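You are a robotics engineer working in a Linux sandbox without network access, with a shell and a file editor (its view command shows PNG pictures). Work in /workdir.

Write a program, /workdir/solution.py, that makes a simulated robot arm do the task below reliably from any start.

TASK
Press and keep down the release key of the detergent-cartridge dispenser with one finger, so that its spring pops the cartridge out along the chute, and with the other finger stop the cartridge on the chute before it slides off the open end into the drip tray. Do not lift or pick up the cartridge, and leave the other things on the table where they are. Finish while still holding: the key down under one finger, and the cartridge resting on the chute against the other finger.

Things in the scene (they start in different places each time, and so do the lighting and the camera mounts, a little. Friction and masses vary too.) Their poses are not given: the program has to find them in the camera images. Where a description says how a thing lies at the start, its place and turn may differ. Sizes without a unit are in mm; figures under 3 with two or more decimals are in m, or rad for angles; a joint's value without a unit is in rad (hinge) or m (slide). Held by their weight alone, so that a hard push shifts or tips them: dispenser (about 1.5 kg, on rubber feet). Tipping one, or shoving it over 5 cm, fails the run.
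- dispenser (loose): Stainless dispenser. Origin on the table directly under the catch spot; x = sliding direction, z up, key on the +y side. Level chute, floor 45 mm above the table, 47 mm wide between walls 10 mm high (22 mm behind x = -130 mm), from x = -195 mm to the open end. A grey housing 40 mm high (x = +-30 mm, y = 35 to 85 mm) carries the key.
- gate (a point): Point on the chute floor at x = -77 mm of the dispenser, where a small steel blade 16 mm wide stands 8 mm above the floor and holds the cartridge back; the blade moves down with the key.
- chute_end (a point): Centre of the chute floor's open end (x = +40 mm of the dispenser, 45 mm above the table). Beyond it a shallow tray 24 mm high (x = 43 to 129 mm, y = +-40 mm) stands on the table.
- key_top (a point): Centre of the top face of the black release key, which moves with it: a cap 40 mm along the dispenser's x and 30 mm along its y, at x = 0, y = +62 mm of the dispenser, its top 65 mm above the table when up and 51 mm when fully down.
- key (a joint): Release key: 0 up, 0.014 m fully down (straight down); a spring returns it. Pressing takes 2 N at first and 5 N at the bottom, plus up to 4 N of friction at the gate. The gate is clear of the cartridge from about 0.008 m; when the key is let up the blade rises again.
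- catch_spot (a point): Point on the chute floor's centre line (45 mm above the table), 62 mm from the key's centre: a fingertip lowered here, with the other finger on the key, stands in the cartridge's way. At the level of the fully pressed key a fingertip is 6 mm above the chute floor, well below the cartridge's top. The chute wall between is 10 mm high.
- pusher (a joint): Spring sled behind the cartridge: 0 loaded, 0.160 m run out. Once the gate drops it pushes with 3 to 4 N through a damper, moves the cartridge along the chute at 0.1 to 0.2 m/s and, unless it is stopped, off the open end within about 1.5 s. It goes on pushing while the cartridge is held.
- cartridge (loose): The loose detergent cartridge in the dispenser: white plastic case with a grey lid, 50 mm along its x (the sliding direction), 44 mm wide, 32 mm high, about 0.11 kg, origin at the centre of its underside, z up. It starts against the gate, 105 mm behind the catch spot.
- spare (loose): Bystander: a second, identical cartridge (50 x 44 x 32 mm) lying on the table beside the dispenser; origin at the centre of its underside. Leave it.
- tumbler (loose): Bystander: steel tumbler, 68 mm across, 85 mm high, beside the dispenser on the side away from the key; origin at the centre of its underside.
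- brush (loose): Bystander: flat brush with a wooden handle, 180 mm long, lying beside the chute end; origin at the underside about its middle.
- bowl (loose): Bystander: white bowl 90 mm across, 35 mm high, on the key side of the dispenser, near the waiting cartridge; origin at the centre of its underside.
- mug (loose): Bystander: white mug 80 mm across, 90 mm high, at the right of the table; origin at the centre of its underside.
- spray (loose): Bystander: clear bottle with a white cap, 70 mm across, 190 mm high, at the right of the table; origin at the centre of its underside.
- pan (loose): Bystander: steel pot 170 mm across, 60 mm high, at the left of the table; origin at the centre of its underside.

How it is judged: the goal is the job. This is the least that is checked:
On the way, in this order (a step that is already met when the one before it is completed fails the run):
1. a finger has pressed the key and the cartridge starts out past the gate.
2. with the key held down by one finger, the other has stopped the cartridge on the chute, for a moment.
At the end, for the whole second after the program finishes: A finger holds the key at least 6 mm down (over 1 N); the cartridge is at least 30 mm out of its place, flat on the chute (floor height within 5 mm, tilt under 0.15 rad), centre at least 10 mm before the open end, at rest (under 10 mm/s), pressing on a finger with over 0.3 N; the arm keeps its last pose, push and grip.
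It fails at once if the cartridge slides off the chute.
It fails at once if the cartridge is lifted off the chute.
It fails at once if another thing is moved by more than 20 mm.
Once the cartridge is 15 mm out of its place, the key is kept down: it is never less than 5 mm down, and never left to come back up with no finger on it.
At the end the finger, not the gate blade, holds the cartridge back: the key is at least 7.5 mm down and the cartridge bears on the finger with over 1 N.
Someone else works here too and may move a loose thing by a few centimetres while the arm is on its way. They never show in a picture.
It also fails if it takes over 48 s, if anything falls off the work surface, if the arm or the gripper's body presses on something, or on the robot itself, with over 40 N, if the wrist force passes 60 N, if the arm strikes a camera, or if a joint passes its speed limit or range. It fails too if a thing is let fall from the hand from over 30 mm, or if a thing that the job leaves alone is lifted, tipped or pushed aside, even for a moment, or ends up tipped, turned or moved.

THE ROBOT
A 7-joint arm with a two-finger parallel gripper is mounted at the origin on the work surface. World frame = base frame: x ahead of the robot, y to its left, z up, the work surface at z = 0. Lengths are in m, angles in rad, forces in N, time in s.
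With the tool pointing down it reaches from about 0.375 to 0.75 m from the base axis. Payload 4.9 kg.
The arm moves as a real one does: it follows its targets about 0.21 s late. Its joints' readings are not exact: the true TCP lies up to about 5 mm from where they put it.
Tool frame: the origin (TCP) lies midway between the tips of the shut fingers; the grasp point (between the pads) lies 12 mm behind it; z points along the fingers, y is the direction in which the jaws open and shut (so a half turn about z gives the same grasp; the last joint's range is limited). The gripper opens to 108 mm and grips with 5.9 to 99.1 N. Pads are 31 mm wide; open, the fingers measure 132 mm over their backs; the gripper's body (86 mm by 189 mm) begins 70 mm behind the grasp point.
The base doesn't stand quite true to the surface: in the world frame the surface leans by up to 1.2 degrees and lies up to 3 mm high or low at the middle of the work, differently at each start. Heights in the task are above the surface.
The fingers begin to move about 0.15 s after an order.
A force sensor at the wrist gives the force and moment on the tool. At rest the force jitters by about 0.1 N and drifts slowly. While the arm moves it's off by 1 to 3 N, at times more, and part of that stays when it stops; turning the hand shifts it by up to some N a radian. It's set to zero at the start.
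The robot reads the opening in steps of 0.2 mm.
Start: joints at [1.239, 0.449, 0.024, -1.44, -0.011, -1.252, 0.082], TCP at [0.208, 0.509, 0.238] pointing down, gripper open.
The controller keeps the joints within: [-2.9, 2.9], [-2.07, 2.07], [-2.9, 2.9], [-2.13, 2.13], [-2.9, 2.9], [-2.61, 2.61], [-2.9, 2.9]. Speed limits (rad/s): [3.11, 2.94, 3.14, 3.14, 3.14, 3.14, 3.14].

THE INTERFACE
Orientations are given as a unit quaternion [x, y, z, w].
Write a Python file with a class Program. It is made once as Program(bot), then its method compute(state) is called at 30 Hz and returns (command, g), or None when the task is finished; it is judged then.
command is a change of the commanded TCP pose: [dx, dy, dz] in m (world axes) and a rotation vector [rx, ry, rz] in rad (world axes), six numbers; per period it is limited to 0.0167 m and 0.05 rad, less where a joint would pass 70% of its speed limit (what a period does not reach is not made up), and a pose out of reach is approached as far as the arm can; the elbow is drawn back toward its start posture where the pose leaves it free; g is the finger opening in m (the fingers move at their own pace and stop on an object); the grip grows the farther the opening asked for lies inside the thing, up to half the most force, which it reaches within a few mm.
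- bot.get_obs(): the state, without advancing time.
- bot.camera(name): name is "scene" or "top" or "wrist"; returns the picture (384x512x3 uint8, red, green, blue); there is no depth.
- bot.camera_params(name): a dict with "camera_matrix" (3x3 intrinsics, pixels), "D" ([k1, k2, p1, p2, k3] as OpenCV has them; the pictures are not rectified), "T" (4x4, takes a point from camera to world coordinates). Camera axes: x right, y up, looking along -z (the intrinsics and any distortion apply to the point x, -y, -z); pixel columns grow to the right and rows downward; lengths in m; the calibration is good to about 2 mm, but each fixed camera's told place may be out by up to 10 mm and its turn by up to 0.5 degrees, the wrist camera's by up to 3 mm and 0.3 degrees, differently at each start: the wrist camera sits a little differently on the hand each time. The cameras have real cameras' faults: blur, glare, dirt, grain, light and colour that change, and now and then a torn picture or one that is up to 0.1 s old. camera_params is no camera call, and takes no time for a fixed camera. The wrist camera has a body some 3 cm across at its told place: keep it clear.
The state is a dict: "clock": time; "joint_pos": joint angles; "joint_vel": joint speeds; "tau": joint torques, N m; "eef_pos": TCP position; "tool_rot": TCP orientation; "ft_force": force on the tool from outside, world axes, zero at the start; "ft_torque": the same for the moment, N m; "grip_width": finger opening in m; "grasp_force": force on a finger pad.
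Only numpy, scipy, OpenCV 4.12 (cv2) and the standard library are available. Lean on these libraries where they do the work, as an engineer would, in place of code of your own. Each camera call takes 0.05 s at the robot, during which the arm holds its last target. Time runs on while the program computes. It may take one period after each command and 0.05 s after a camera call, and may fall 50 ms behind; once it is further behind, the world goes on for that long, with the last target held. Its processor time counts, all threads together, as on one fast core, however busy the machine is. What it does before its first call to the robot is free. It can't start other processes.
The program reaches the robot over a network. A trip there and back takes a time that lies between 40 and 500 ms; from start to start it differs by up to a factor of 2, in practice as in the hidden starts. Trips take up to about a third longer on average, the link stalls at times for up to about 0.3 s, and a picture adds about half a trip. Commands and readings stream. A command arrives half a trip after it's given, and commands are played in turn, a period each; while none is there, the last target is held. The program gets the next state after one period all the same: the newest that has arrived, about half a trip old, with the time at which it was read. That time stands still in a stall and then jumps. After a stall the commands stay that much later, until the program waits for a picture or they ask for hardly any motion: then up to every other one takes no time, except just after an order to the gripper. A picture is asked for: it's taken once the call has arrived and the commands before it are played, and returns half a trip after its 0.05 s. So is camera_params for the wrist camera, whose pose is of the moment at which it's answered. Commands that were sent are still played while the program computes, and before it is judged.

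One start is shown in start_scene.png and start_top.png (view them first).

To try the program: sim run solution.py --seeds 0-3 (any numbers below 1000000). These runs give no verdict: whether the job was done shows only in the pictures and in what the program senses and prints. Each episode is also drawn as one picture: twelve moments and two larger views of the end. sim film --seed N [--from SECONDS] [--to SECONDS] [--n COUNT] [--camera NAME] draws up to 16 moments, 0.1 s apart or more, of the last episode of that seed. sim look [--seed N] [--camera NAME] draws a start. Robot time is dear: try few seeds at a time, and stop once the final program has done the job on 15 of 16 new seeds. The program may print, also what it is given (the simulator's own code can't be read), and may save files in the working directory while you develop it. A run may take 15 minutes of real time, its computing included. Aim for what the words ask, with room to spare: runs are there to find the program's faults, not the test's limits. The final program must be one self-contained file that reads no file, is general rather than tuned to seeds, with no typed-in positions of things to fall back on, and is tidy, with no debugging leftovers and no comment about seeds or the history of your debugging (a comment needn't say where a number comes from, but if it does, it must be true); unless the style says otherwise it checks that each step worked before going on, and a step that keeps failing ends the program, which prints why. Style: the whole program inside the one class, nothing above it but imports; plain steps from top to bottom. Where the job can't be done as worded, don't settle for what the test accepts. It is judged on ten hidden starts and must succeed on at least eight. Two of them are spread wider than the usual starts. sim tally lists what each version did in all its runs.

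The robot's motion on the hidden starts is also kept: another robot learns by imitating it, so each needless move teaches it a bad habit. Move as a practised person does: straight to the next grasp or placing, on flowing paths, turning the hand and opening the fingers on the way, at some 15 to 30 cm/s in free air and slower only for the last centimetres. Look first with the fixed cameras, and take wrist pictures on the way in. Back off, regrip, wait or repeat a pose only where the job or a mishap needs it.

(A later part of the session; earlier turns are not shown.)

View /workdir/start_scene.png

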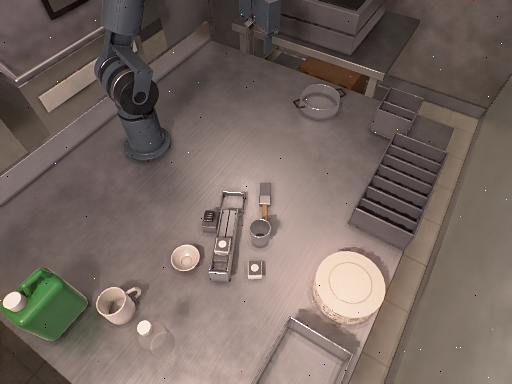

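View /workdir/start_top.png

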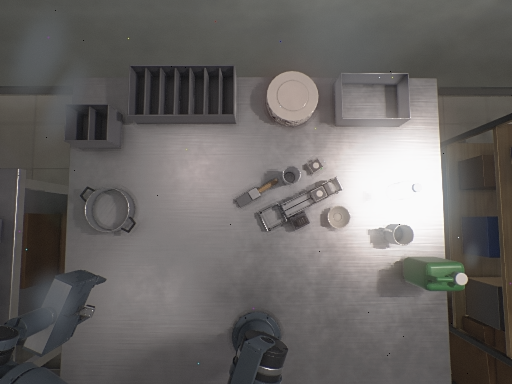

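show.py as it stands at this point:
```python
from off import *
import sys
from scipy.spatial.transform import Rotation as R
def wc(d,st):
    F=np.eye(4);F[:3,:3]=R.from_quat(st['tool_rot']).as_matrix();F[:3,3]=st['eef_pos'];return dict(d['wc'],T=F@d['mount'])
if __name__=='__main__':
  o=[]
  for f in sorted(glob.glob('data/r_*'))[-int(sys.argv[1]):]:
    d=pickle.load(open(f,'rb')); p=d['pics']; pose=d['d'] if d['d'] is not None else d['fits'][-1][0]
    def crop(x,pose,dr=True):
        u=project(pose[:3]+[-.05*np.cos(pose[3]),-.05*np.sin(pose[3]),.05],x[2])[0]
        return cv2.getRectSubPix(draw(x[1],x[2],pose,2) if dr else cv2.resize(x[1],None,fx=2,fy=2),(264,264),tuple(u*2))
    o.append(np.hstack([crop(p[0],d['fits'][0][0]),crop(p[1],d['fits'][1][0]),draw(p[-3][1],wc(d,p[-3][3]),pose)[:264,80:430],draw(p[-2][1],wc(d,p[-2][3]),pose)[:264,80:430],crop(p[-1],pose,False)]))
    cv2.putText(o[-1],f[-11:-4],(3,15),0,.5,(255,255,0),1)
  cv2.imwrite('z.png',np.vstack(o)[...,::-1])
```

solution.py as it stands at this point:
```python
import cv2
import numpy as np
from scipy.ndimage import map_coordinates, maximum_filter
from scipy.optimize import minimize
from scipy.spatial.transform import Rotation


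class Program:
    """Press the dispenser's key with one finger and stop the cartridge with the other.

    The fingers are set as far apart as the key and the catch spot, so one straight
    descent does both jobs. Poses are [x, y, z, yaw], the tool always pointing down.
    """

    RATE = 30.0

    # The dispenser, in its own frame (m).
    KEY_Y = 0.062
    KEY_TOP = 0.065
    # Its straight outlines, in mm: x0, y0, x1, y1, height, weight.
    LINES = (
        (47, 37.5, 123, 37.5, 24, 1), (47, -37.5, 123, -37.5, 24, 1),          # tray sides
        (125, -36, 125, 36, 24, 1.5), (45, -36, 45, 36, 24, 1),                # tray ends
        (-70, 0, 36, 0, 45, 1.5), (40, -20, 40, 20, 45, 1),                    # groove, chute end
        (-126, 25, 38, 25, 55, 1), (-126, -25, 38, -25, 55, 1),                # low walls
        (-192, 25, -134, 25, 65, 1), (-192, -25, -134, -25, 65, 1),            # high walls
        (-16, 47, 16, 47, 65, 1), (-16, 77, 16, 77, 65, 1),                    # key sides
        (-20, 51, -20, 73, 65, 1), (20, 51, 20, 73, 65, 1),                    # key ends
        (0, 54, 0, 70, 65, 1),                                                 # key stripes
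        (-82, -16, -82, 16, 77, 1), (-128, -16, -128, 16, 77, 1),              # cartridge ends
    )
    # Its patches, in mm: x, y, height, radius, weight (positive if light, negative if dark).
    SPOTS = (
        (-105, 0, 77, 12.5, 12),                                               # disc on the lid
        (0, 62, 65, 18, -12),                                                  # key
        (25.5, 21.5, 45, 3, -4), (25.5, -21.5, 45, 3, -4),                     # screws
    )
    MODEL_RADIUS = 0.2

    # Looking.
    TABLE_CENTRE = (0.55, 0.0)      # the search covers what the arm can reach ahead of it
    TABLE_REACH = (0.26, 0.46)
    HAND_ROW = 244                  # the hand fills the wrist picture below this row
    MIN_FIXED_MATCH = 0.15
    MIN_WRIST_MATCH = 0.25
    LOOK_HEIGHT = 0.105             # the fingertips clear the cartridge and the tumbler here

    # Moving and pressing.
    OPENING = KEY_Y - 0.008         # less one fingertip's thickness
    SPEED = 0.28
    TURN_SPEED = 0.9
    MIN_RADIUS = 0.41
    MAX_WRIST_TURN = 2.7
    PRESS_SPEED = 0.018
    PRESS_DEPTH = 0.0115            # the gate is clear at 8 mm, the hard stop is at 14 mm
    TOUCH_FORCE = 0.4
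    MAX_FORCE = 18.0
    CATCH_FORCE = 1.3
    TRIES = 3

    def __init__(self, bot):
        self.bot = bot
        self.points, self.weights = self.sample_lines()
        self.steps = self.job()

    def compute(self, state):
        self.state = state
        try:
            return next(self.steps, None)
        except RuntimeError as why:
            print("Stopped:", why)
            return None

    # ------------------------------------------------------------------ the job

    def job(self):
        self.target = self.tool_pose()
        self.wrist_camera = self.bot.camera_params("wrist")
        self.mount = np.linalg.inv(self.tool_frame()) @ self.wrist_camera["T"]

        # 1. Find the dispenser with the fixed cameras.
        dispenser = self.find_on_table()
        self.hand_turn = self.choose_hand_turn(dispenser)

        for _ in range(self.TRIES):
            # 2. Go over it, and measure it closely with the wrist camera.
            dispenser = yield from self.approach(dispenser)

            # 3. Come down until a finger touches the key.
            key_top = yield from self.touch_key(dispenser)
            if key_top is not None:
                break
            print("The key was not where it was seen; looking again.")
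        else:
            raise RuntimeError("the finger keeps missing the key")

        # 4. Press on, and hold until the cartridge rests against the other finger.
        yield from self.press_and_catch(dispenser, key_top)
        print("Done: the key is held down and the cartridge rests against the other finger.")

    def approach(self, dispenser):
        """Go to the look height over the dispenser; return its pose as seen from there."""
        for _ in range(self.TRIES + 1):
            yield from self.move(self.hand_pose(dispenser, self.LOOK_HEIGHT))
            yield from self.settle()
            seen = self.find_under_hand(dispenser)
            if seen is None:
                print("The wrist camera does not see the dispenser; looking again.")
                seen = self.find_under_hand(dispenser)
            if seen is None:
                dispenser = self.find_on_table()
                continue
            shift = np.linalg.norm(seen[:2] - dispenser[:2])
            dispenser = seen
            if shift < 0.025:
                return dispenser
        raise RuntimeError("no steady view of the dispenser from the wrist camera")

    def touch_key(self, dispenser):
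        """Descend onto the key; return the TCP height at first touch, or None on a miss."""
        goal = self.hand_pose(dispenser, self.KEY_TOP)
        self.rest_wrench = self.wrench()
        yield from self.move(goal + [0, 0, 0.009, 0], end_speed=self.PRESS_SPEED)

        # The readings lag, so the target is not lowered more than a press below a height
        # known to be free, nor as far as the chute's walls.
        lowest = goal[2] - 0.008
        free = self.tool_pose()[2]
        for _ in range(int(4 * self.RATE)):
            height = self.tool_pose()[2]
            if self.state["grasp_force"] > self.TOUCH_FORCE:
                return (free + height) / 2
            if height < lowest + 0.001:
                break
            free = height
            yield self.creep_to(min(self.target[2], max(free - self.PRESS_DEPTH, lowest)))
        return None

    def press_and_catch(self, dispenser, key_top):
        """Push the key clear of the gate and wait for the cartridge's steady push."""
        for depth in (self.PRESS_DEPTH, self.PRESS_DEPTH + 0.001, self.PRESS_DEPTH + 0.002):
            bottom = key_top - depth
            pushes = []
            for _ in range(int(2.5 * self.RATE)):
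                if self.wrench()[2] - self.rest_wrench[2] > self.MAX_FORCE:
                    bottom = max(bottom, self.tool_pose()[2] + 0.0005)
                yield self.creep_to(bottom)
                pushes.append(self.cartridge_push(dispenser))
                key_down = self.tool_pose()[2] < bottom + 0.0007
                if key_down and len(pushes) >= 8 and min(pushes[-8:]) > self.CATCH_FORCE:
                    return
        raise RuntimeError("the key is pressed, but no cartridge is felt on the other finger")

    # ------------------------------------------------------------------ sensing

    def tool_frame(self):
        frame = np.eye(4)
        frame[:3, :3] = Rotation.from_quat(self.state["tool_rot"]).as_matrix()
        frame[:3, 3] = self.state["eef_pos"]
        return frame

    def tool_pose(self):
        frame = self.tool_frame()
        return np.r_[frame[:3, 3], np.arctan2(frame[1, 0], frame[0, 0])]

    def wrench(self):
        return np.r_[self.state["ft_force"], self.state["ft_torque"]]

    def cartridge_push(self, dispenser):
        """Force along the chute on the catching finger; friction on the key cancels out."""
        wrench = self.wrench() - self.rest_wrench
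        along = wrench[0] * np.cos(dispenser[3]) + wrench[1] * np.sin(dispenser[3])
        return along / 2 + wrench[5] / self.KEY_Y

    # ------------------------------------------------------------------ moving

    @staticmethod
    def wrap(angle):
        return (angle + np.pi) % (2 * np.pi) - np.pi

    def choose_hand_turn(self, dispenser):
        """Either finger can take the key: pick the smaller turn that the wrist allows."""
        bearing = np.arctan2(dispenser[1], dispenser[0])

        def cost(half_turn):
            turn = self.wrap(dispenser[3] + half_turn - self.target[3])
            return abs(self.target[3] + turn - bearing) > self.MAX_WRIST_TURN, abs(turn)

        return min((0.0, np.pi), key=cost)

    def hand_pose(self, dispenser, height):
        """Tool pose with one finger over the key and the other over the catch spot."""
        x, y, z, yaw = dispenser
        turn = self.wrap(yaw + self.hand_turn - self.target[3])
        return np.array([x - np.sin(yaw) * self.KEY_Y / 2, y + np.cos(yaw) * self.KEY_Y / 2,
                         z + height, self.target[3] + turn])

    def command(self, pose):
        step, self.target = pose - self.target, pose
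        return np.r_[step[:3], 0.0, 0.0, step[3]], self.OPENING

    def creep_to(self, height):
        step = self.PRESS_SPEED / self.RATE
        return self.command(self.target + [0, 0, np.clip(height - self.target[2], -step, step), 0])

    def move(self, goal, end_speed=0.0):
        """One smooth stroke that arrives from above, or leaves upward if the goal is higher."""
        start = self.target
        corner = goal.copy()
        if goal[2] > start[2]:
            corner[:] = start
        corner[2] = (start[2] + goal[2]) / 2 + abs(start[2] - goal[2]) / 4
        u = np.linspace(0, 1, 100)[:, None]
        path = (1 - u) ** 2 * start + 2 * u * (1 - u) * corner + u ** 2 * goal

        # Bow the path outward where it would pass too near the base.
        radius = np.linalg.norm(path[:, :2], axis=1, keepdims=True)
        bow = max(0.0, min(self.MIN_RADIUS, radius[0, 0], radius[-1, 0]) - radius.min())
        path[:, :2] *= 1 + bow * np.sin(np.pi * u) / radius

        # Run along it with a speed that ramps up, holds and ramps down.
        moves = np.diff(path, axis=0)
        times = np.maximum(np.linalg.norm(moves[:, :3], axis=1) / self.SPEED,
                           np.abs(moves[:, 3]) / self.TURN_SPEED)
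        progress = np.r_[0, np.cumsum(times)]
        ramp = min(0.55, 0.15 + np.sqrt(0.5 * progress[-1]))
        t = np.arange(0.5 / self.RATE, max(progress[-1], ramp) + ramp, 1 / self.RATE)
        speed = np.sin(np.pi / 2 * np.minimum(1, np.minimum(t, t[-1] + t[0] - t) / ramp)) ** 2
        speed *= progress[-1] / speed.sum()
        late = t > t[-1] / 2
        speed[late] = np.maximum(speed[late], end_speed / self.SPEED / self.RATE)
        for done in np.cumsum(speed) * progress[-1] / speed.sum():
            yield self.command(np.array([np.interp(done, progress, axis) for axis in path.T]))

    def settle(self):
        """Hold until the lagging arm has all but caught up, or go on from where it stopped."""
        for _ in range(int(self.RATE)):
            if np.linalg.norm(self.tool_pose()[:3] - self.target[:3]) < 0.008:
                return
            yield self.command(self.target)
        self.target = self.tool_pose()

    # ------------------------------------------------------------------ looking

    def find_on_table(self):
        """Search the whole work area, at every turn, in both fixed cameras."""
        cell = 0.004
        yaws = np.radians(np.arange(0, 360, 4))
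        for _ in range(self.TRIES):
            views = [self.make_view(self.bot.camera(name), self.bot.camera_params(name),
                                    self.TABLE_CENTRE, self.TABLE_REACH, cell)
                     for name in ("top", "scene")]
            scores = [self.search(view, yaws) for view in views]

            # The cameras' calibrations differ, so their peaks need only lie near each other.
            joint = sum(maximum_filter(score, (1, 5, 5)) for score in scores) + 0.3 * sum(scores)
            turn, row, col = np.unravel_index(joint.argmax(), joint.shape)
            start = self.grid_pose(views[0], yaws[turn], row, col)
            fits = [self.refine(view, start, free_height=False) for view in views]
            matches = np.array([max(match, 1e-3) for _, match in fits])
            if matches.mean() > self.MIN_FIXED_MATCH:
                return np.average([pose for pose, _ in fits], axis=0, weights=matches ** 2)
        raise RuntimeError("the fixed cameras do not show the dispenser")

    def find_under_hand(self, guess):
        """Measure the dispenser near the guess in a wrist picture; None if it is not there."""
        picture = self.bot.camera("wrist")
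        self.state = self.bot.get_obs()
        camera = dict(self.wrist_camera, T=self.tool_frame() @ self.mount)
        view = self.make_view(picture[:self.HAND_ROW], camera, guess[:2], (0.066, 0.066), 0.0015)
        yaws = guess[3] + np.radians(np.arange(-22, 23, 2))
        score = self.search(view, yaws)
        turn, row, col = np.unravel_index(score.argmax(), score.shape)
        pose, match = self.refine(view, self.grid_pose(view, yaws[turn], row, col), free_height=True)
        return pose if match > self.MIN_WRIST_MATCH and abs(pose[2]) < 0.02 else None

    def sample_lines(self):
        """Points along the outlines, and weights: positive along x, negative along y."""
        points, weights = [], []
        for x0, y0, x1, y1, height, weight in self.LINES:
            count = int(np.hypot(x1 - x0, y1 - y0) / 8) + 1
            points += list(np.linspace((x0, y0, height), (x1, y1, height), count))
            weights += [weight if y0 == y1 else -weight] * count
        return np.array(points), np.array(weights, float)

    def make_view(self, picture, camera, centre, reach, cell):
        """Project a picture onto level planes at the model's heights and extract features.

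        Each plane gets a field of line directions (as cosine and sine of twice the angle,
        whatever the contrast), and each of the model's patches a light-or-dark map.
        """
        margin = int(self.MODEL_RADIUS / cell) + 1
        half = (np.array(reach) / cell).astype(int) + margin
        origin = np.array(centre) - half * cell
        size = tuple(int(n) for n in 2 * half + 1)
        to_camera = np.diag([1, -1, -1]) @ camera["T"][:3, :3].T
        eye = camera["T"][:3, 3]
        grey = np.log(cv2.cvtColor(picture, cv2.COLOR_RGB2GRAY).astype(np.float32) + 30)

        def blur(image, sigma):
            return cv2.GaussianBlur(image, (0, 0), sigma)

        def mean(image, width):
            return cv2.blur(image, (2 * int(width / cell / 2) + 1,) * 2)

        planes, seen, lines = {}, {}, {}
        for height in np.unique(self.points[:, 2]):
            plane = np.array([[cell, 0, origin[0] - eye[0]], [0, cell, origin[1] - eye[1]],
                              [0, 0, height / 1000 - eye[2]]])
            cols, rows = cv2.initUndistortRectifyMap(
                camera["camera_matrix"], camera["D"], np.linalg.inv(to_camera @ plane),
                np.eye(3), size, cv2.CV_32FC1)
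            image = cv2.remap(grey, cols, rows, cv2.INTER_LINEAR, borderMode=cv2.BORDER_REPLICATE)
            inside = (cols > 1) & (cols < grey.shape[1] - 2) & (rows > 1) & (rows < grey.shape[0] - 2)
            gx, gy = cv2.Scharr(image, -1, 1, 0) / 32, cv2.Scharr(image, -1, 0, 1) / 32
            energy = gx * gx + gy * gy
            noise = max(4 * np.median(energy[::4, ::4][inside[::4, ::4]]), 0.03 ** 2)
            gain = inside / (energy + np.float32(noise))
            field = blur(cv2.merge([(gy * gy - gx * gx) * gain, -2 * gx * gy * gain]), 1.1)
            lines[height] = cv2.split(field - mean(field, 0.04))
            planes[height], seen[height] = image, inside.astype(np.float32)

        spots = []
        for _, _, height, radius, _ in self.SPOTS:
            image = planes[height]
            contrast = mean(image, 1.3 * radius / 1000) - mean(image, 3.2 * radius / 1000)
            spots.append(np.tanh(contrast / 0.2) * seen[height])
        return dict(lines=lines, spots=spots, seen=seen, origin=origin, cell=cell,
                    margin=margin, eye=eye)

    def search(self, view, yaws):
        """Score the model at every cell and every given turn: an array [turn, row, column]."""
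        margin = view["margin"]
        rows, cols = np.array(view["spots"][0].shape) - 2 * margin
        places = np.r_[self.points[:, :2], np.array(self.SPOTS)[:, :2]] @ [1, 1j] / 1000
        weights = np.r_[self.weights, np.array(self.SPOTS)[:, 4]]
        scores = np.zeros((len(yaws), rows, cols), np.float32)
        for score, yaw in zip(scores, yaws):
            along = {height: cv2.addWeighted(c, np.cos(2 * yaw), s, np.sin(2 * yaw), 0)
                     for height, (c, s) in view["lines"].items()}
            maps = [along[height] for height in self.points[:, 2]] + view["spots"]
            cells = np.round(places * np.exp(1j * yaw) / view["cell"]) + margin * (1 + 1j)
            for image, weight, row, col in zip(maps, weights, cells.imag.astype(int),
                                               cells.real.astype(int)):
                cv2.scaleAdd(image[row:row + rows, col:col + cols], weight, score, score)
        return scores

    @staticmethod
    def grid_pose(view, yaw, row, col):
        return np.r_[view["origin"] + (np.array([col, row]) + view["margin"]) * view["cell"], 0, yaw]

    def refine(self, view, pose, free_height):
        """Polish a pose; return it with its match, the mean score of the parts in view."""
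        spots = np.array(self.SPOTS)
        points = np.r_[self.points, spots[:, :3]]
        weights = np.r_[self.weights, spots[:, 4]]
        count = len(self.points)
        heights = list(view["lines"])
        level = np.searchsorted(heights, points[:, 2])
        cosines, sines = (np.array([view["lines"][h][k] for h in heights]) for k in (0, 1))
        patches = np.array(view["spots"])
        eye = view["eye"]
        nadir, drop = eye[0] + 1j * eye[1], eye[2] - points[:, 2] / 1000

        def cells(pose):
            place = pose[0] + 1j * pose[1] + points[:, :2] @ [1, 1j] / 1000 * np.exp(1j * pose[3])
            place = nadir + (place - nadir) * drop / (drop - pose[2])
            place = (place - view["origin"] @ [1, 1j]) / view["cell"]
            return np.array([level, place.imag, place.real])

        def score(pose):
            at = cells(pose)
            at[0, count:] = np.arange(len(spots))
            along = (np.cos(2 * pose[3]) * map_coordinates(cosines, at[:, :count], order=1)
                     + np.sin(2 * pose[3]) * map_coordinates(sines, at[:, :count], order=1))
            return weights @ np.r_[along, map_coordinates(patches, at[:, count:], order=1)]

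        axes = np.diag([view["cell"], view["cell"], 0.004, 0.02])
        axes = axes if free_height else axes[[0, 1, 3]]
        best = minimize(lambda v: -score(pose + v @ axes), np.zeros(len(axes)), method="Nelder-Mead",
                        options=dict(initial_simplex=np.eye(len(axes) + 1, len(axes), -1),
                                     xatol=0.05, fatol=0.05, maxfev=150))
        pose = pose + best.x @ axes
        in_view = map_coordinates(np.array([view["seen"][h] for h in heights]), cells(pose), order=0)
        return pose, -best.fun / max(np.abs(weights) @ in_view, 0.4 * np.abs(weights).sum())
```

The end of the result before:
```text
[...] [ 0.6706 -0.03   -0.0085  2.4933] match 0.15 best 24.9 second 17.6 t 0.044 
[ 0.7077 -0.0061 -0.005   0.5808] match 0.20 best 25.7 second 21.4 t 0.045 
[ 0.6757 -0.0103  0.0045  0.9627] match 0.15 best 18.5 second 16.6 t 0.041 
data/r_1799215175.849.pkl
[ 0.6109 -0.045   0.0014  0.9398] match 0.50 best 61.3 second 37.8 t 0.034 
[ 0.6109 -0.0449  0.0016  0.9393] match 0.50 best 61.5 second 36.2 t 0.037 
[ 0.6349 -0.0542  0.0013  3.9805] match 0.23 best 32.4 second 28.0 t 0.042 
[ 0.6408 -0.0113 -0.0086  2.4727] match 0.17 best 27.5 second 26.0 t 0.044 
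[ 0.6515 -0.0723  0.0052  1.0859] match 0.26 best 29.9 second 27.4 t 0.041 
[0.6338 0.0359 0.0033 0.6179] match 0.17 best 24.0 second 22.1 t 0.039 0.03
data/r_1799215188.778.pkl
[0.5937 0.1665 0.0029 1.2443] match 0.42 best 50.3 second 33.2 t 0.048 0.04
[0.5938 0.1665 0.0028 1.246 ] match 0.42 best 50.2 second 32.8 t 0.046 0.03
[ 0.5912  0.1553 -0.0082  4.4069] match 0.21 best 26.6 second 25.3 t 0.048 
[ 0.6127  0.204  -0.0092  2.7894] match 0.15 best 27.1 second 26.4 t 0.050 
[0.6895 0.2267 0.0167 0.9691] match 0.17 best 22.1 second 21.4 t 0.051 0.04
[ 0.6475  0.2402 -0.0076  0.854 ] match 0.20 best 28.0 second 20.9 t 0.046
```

```bash
cd /workdir; sed -i 's/MIN_WRIST_MATCH = 0.25/MIN_WRIST_MATCH = 0.29/' solution.py; cat solution.py devtail.py > dev.py
cat dev.py - > devA.py <<'E'
    def find_on_table(s): return super().find_on_table()+[.03,-.035,0,.15]
E
cat dev.py - > devB.py <<'E'
    def choose_hand_turn(s,d): return np.pi
E
cat dev.py - > devC.py <<'E'
    n=0
    def approach(s,d):
        d=yield from super().approach(d); s.n+=1
        return d+(s.n==1)*np.array([.055*np.cos(d[3]),.055*np.sin(d[3]),0,0])
E
sim run devA.py --seeds 120; sim run devB.py --seeds 138; sim run devC.py --seeds 118; python3 show.py 3
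```

View /workdir/z.png

```text
seed 120: ran (10.73 s, 0.75 s of it while the program computed)
  peaks (forces smoothed over 0.04 s; joint_speed as a share of its limit): {'wrist_N': 7.42, 'joint_speed': 0.31}
  printed:
    /workdir/data/r_1799215453.371.pkl
    t 0.00 fit [ 0.5297 -0.2545  0.      1.8528] 0.29 
    t 0.00 fit [ 0.5298 -0.2512  0.      1.8572] 0.28 
    t 5.24 fit [ 0.5318 -0.2495 -0.0049  1.8532] 0.45 [0.8199 1.0755 2.5393 0.3499]
    t 6.49 fit [ 0.5299 -0.2479 -0.0014  1.8333] 0.49 [ 0.7136 -1.1567  0.7939  3.5536]
    t 7.92 touch - seen 4.0 mm
    t 8.95 depth 11.3 push 4.28 pad 3.64 [-0.9478  1.3518  7.4054 -0.0826  0.2415  0.2175]
    Done: the key is held down and the cartridge rests against the other finger.
seed 120 drawn, picture: /workdir/pics/film_11_120.png
1 run
seed 138: ran (9.27 s, 0.32 s of it while the program computed)
  peaks (forces smoothed over 0.04 s; joint_speed as a share of its limit): {'wrist_N': 6.49, 'joint_speed': 0.14}
  printed:
    /workdir/data/r_1799215469.318.pkl
    t 0.00 fit [0.5432 0.1535 0.     2.3065] 0.28 
    t 0.00 fit [0.5366 0.1534 0.     2.3132] 0.19 
    t 4.42 fit [ 0.553   0.1587 -0.0042  2.3149] 0.48 [-0.2285  0.7788  0.7475  1.2909]
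    t 6.15 touch - seen 3.2 mm
    t 7.18 depth 11.6 push 3.19 pad 3.50 [ 0.2253 -0.3124  6.1169 -0.2011  0.0299  0.2099]
    Done: the key is held down and the cartridge rests against the other finger.
seed 138 drawn, picture: /workdir/pics/film_12_138.png
1 run
seed 118: ran (13.3 s, 0.54 s of it while the program computed)
  peaks (forces smoothed over 0.04 s; joint_speed as a share of its limit): {'wrist_N': 7.82, 'joint_speed': 0.19}
  printed:
    /workdir/data/r_1799215482.415.pkl
    t 0.00 fit [0.6038 0.0368 0.     1.1377] 0.28 
    t 0.00 fit [0.5998 0.023  0.     1.1374] 0.17 
    t 4.07 fit [ 0.6103  0.0347 -0.0014  1.137 ] 0.46 [0.0684 1.24   1.951  1.4564]
    The key was not where it was seen; looking again.
    t 7.52 fit [ 0.6111  0.0361 -0.0005  1.1511] 0.33 [ 0.1026  0.1704 -1.0809 -0.0271]
    t 8.79 fit [0.6082 0.0341 0.003  1.1249] 0.39 [ 0.6971  1.1457  0.1847 -0.6059]
    t 10.48 touch - seen -1.1 mm
    t 11.52 depth 11.2 push 3.66 pad 3.59 [-0.3558  2.8033  6.0477  0.6165  0.1493  0.1533]
    Done: the key is held down and the cartridge rests against the other finger.
seed 118 drawn, picture: /workdir/pics/film_13_118.png
1 run
```

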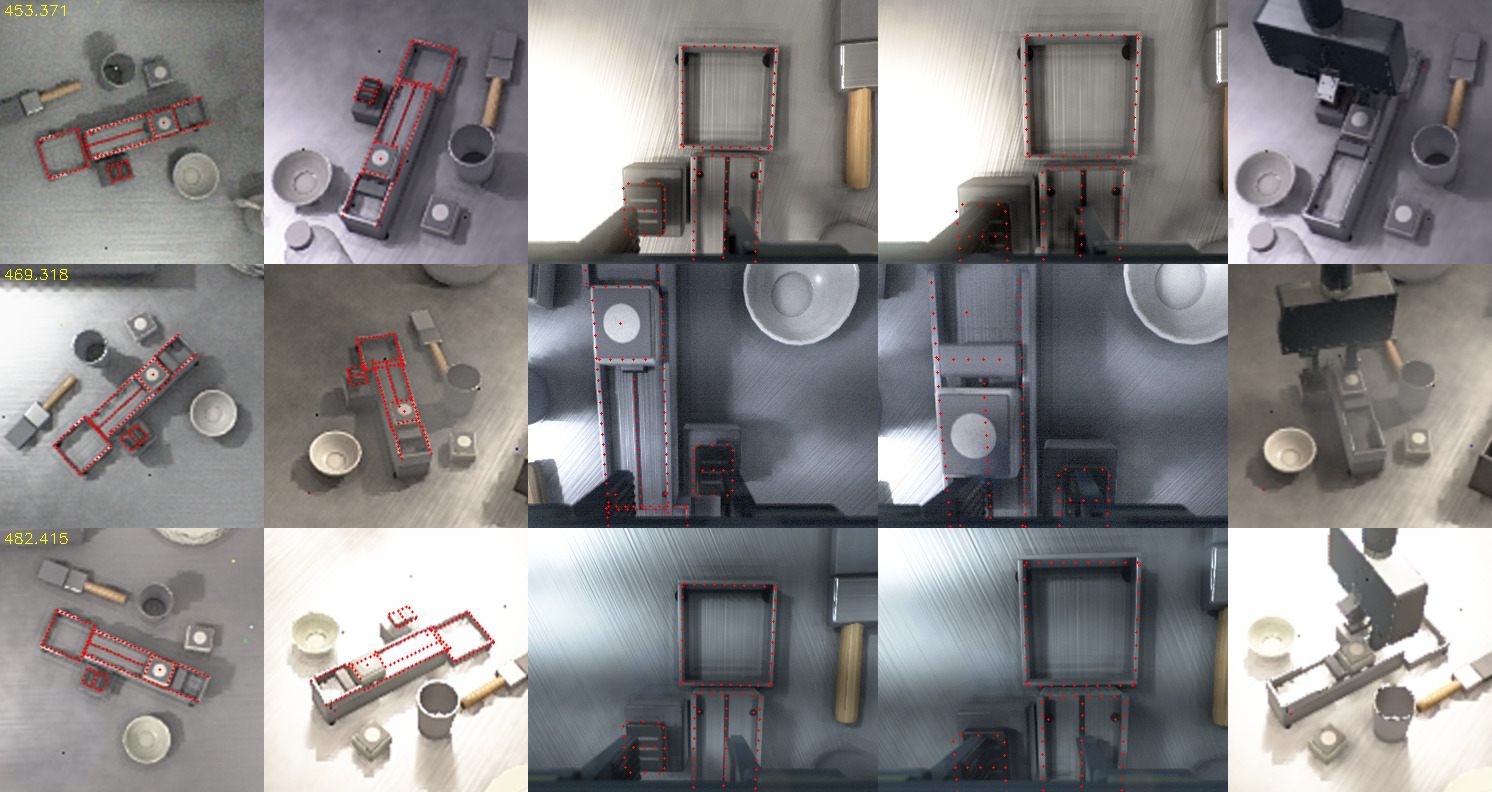

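```bash
cd /workdir; sed -n 1,235p solution.py; sim run solution.py --seeds 2000-2007
```

```text
import cv2
import numpy as np
from scipy.ndimage import map_coordinates, maximum_filter
from scipy.optimize import minimize
from scipy.spatial.transform import Rotation


class Program:
    """Press the dispenser's key with one finger and stop the cartridge with the other.

    The fingers are set as far apart as the key and the catch spot, so one straight
    descent does both jobs. Poses are [x, y, z, yaw], the tool always pointing down.
    """

    RATE = 30.0

    # The dispenser, in its own frame (m).
    KEY_Y = 0.062
    KEY_TOP = 0.065
    # Its straight outlines, in mm: x0, y0, x1, y1, height, weight.
    LINES = (
        (47, 37.5, 123, 37.5, 24, 1), (47, -37.5, 123, -37.5, 24, 1),          # tray sides
        (125, -36, 125, 36, 24, 1.5), (45, -36, 45, 36, 24, 1),                # tray ends
        (-70, 0, 36, 0, 45, 1.5), (40, -20, 40, 20, 45, 1),                    # groove, chute end
        (-126, 25, 38, 25, 55, 1), (-126, -25, 38, -25, 55, 1),                # low walls
        (-192, 25, -134, 25, 65, 1), (-192, -25, -134, -25, 65, 1),            # high walls
        (-16, 47, 16, 47, 65, 1), (-16, 77, 16, 77, 65, 1),                    # key sides
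        (-20, 51, -20, 73, 65, 1), (20, 51, 20, 73, 65, 1),                    # key ends
        (0, 54, 0, 70, 65, 1),                                                 # key stripes
        (-82, -16, -82, 16, 77, 1), (-128, -16, -128, 16, 77, 1),              # cartridge ends
    )
    # Its patches, in mm: x, y, height, radius, weight (positive if light, negative if dark).
    SPOTS = (
        (-105, 0, 77, 12.5, 12),                                               # disc on the lid
        (0, 62, 65, 18, -12),                                                  # key
        (25.5, 21.5, 45, 3, -4), (25.5, -21.5, 45, 3, -4),                     # screws
    )
    MODEL_RADIUS = 0.2

    # Looking.
    TABLE_CENTRE = (0.55, 0.0)      # the search covers what the arm can reach ahead of it
    TABLE_REACH = (0.26, 0.46)
    HAND_ROW = 244                  # the hand fills the wrist picture below this row
    MIN_FIXED_MATCH = 0.15
    MIN_WRIST_MATCH = 0.29
    LOOK_HEIGHT = 0.105             # the fingertips clear the cartridge and the tumbler here

    # Moving and pressing.
    OPENING = KEY_Y - 0.008         # less one fingertip's thickness
    SPEED = 0.28
    TURN_SPEED = 0.9
    MIN_RADIUS = 0.41
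    MAX_WRIST_TURN = 2.7
    PRESS_SPEED = 0.018
    PRESS_DEPTH = 0.0115            # the gate is clear at 8 mm, the hard stop is at 14 mm
    TOUCH_FORCE = 0.4
    MAX_FORCE = 18.0
    CATCH_FORCE = 1.3
    TRIES = 3

    def __init__(self, bot):
        self.bot = bot
        self.points, self.weights = self.sample_lines()
        self.steps = self.job()

    def compute(self, state):
        self.state = state
        try:
            return next(self.steps, None)
        except RuntimeError as why:
            print("Stopped:", why)
            return None

    # ------------------------------------------------------------------ the job

    def job(self):
        self.target = self.tool_pose()
        self.wrist_camera = self.bot.camera_params("wrist")
        self.mount = np.linalg.inv(self.tool_frame()) @ self.wrist_camera["T"]

        # 1. Find the dispenser with the fixed cameras.
        dispenser = self.find_on_table()
        self.hand_turn = self.choose_hand_turn(dispenser)

        for _ in range(self.TRIES):
            # 2. Go over it, and measure it closely with the wrist camera.
            dispenser = yield from self.approach(dispenser)

            # 3. Come down until a finger touches the key.
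            key_top = yield from self.touch_key(dispenser)
            if key_top is not None:
                break
            print("The key was not where it was seen; looking again.")
        else:
            raise RuntimeError("the finger keeps missing the key")

        # 4. Press on, and hold until the cartridge rests against the other finger.
        yield from self.press_and_catch(dispenser, key_top)
        print("Done: the key is held down and the cartridge rests against the other finger.")

    def approach(self, dispenser):
        """Go to the look height over the dispenser; return its pose as seen from there."""
        for _ in range(self.TRIES + 1):
            yield from self.move(self.hand_pose(dispenser, self.LOOK_HEIGHT))
            yield from self.settle()
            seen = self.find_under_hand(dispenser)
            if seen is None:
                print("The wrist camera does not see the dispenser; looking again.")
                seen = self.find_under_hand(dispenser)
            if seen is None:
                dispenser = self.find_on_table()
                continue
            shift = np.linalg.norm(seen[:2] - dispenser[:2])
            dispenser = seen
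            if shift < 0.025:
                return dispenser
        raise RuntimeError("no steady view of the dispenser from the wrist camera")

    def touch_key(self, dispenser):
        """Descend onto the key; return the TCP height at first touch, or None on a miss."""
        goal = self.hand_pose(dispenser, self.KEY_TOP)
        self.rest_wrench = self.wrench()
        yield from self.move(goal + [0, 0, 0.009, 0], end_speed=self.PRESS_SPEED)

        # The readings lag, so the target is not lowered more than a press below a height
        # known to be free, nor as far as the chute's walls.
        lowest = goal[2] - 0.008
        free = self.tool_pose()[2]
        for _ in range(int(4 * self.RATE)):
            height = self.tool_pose()[2]
            if self.state["grasp_force"] > self.TOUCH_FORCE:
                return (free + height) / 2
            if height < lowest + 0.001:
                break
            free = height
            yield self.creep_to(min(self.target[2], max(free - self.PRESS_DEPTH, lowest)))
        return None

    def press_and_catch(self, dispenser, key_top):
        """Push the key clear of the gate and wait for the cartridge's steady push."""
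        for depth in (self.PRESS_DEPTH, self.PRESS_DEPTH + 0.001, self.PRESS_DEPTH + 0.002):
            bottom = key_top - depth
            pushes = []
            for _ in range(int(2.5 * self.RATE)):
                if self.wrench()[2] - self.rest_wrench[2] > self.MAX_FORCE:
                    bottom = max(bottom, self.tool_pose()[2] + 0.0005)
                yield self.creep_to(bottom)
                pushes.append(self.cartridge_push(dispenser))
                key_down = self.tool_pose()[2] < bottom + 0.0007
                if key_down and len(pushes) >= 8 and min(pushes[-8:]) > self.CATCH_FORCE:
                    return
        raise RuntimeError("the key is pressed, but no cartridge is felt on the other finger")

    # ------------------------------------------------------------------ sensing

    def tool_frame(self):
        frame = np.eye(4)
        frame[:3, :3] = Rotation.from_quat(self.state["tool_rot"]).as_matrix()
        frame[:3, 3] = self.state["eef_pos"]
        return frame

    def tool_pose(self):
        frame = self.tool_frame()
        return np.r_[frame[:3, 3], np.arctan2(frame[1, 0], frame[0, 0])]

    def wrench(self):
        return np.r_[self.state["ft_force"], self.state["ft_torque"]]

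    def cartridge_push(self, dispenser):
        """Force along the chute on the catching finger; friction on the key cancels out."""
        wrench = self.wrench() - self.rest_wrench
        along = wrench[0] * np.cos(dispenser[3]) + wrench[1] * np.sin(dispenser[3])
        return along / 2 + wrench[5] / self.KEY_Y

    # ------------------------------------------------------------------ moving

    @staticmethod
    def wrap(angle):
        return (angle + np.pi) % (2 * np.pi) - np.pi

    def choose_hand_turn(self, dispenser):
        """Either finger can take the key: pick the smaller turn that the wrist allows."""
        bearing = np.arctan2(dispenser[1], dispenser[0])

        def cost(half_turn):
            turn = self.wrap(dispenser[3] + half_turn - self.target[3])
            return abs(self.target[3] + turn - bearing) > self.MAX_WRIST_TURN, abs(turn)

        return min((0.0, np.pi), key=cost)

    def hand_pose(self, dispenser, height):
        """Tool pose with one finger over the key and the other over the catch spot."""
        x, y, z, yaw = dispenser
        turn = self.wrap(yaw + self.hand_turn - self.target[3])
        return np.array([x - np.sin(yaw) * self.KEY_Y / 2, y + np.cos(yaw) * self.KEY_Y / 2,
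                         z + height, self.target[3] + turn])

    def command(self, pose):
        step, self.target = pose - self.target, pose
        return np.r_[step[:3], 0.0, 0.0, step[3]], self.OPENING

    def creep_to(self, height):
        step = self.PRESS_SPEED / self.RATE
        return self.command(self.target + [0, 0, np.clip(height - self.target[2], -step, step), 0])

    def move(self, goal, end_speed=0.0):
        """One smooth stroke that arrives from above, or leaves upward if the goal is higher."""
        start = self.target
        corner = goal.copy()
        if goal[2] > start[2]:
            corner[:] = start
        corner[2] = (start[2] + goal[2]) / 2 + abs(start[2] - goal[2]) / 4
        u = np.linspace(0, 1, 100)[:, None]
        path = (1 - u) ** 2 * start + 2 * u * (1 - u) * corner + u ** 2 * goal

        # Bow the path outward where it would pass too near the base.
        radius = np.linalg.norm(path[:, :2], axis=1, keepdims=True)
        bow = max(0.0, min(self.MIN_RADIUS, radius[0, 0], radius[-1, 0]) - radius.min())
        path[:, :2] *= 1 + bow * np.sin(np.pi * u) / radius

        # Run along it with a speed that ramps up, holds and ramps down.
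        moves = np.diff(path, axis=0)
        times = np.maximum(np.linalg.norm(moves[:, :3], axis=1) / self.SPEED,
                           np.abs(moves[:, 3]) / self.TURN_SPEED)
        progress = np.r_[0, np.cumsum(times)]
        ramp = min(0.55, 0.15 + np.sqrt(0.5 * progress[-1]))
        t = np.arange(0.5 / self.RATE, max(progress[-1], ramp) + ramp, 1 / self.RATE)
        speed = np.sin(np.pi / 2 * np.minimum(1, np.minimum(t, t[-1] + t[0] - t) / ramp)) ** 2
        speed *= progress[-1] / speed.sum()
        late = t > t[-1] / 2
        speed[late] = np.maximum(speed[late], end_speed / self.SPEED / self.RATE)
        for done in np.cumsum(speed) * progress[-1] / speed.sum():
            yield self.command(np.array([np.interp(done, progress, axis) for axis in path.T]))

    def settle(self):
seed 2000: ran (8.24 s, 0.44 s of it while the program computed)
  peaks (forces smoothed over 0.04 s; joint_speed as a share of its limit): {'wrist_N': 7.45, 'joint_speed': 0.26}
  printed:
    Done: the key is held down and the cartridge rests against the other finger.
seed 2001: ran (8.71 s, 0.36 s of it while the program computed)
  peaks (forces smoothed over 0.04 s; joint_speed as a share of its limit): {'wrist_N': 8.67, 'joint_speed': 0.36}
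  printed:
    Done: the key is held down and the cartridge rests against the other finger.
seed 2002: ran (8.37 s, 0.33 s of it while the program computed)
  peaks (forces smoothed over 0.04 s; joint_speed as a share of its limit): {'wrist_N': 6.83, 'joint_speed': 0.17}
  printed:
    Done: the key is held down and the cartridge rests against the other finger.
seed 2003: ran (8.47 s, 0.41 s of it while the program computed)
  peaks (forces smoothed over 0.04 s; joint_speed as a share of its limit): {'wrist_N': 6.92, 'joint_speed': 0.39}
  printed:
    Done: the key is held down and the cartridge rests against the other finger.
seed 2004: ran (8.42 s, 0.4 s of it while the program computed)
  peaks (forces smoothed over 0.04 s; joint_speed as a share of its limit): {'wrist_N': 7.41, 'joint_speed': 0.31}
  printed:
    Done: the key is held down and the cartridge rests against the other finger.
seed 2005: ran (12.4 s, 0.32 s of it while the program computed)
  peaks (forces smoothed over 0.04 s; joint_speed as a share of its limit): {'wrist_N': 6.43, 'joint_speed': 0.37}
  printed:
    The key was not where it was seen; looking again.
    Done: the key is held down and the cartridge rests against the other finger.
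seed 2006: ran (7.97 s, 0.39 s of it while the program computed)
  peaks (forces smoothed over 0.04 s; joint_speed as a share of its limit): {'wrist_N': 7.09, 'joint_speed': 0.21}
  printed:
    Done: the key is held down and the cartridge rests against the other finger.
seed 2007: ran (8.66 s, 0.46 s of it while the program computed)
  peaks (forces smoothed over 0.04 s; joint_speed as a share of its limit): {'wrist_N': 7.2, 'joint_speed': 0.3}
  printed:
    Done: the key is held down and the cartridge rests against the other finger.
seed 2000 drawn, picture: /workdir/pics/film_21_2000.png
seed 2001 drawn, picture: /workdir/pics/film_21_2001.png
seed 2002 drawn, picture: /workdir/pics/film_21_2002.png
seed 2003 drawn, picture: /workdir/pics/film_21_2003.png
seed 2004 drawn, picture: /workdir/pics/film_21_2004.png
seed 2005 drawn, picture: /workdir/pics/film_21_2005.png
seed 2006 drawn, picture: /workdir/pics/film_21_2006.png
seed 2007 drawn, picture: /workdir/pics/film_21_2007.png
8 run
```

```bash
cd /workdir; sim film --seed 2005 --from 2.8 --to 8.8 --n 16 --camera wrist
```

```text
picture: /workdir/pics/part_0_2005.png
```

View /workdir/pics/part_0_2005.png

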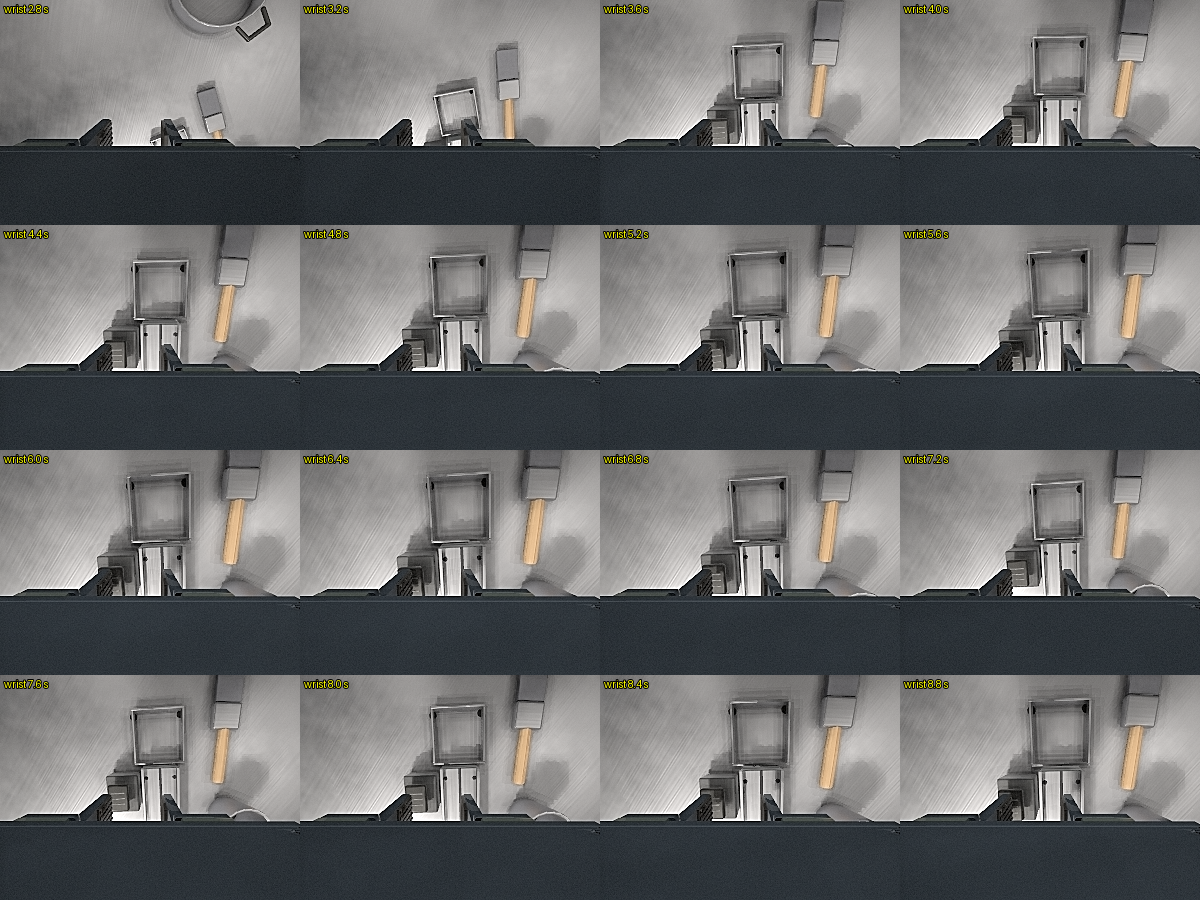

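```bash
cd /workdir; sim run dev.py --seeds 2005; python3 - <<'E'
from show import *
d=pickle.load(open(sorted(glob.glob('data/r_*'))[-1],'rb'))
w=[x for x in d['pics'] if x[0]=='wrist'][:-1]
cv2.imwrite('z.png',np.hstack([draw(x[1],wc(d,x[3]),f[0],3.5)[100:900,550:1300] for x,f in zip(w,d['fits'][2:])])[...,::-1]); print(d['k']-.065)
E
```

View /workdir/z.png

```text
seed 2005: ran (13.29 s, 0.6 s of it while the program computed)
  peaks (forces smoothed over 0.04 s; joint_speed as a share of its limit): {'wrist_N': 6.49, 'joint_speed': 0.37}
  printed:
    /workdir/data/r_1799215591.151.pkl
    t 0.00 fit [0.5415 0.0947 0.     2.232 ] 0.25 
    t 0.00 fit [0.5346 0.1009 0.     2.2251] 0.24 
    t 4.22 fit [0.5419 0.0911 0.0163 2.1881] 0.42 [0.1152 1.0351 1.6476 0.9874]
    The key was not where it was seen; looking again.
    t 7.62 fit [0.5432 0.0911 0.008  2.2139] 0.42 [-0.0913 -0.0343 -0.4113 -0.1493]
    t 9.93 touch - seen -6.9 mm
    t 11.32 depth 10.9 push 3.85 pad 3.78 [-1.1354  1.6357  5.8108  0.279   0.2373  0.1769]
    Done: the key is held down and the cartridge rests against the other finger.
seed 2005 drawn, picture: /workdir/pics/film_22_2005.png
1 run
0.001103306662918857
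```

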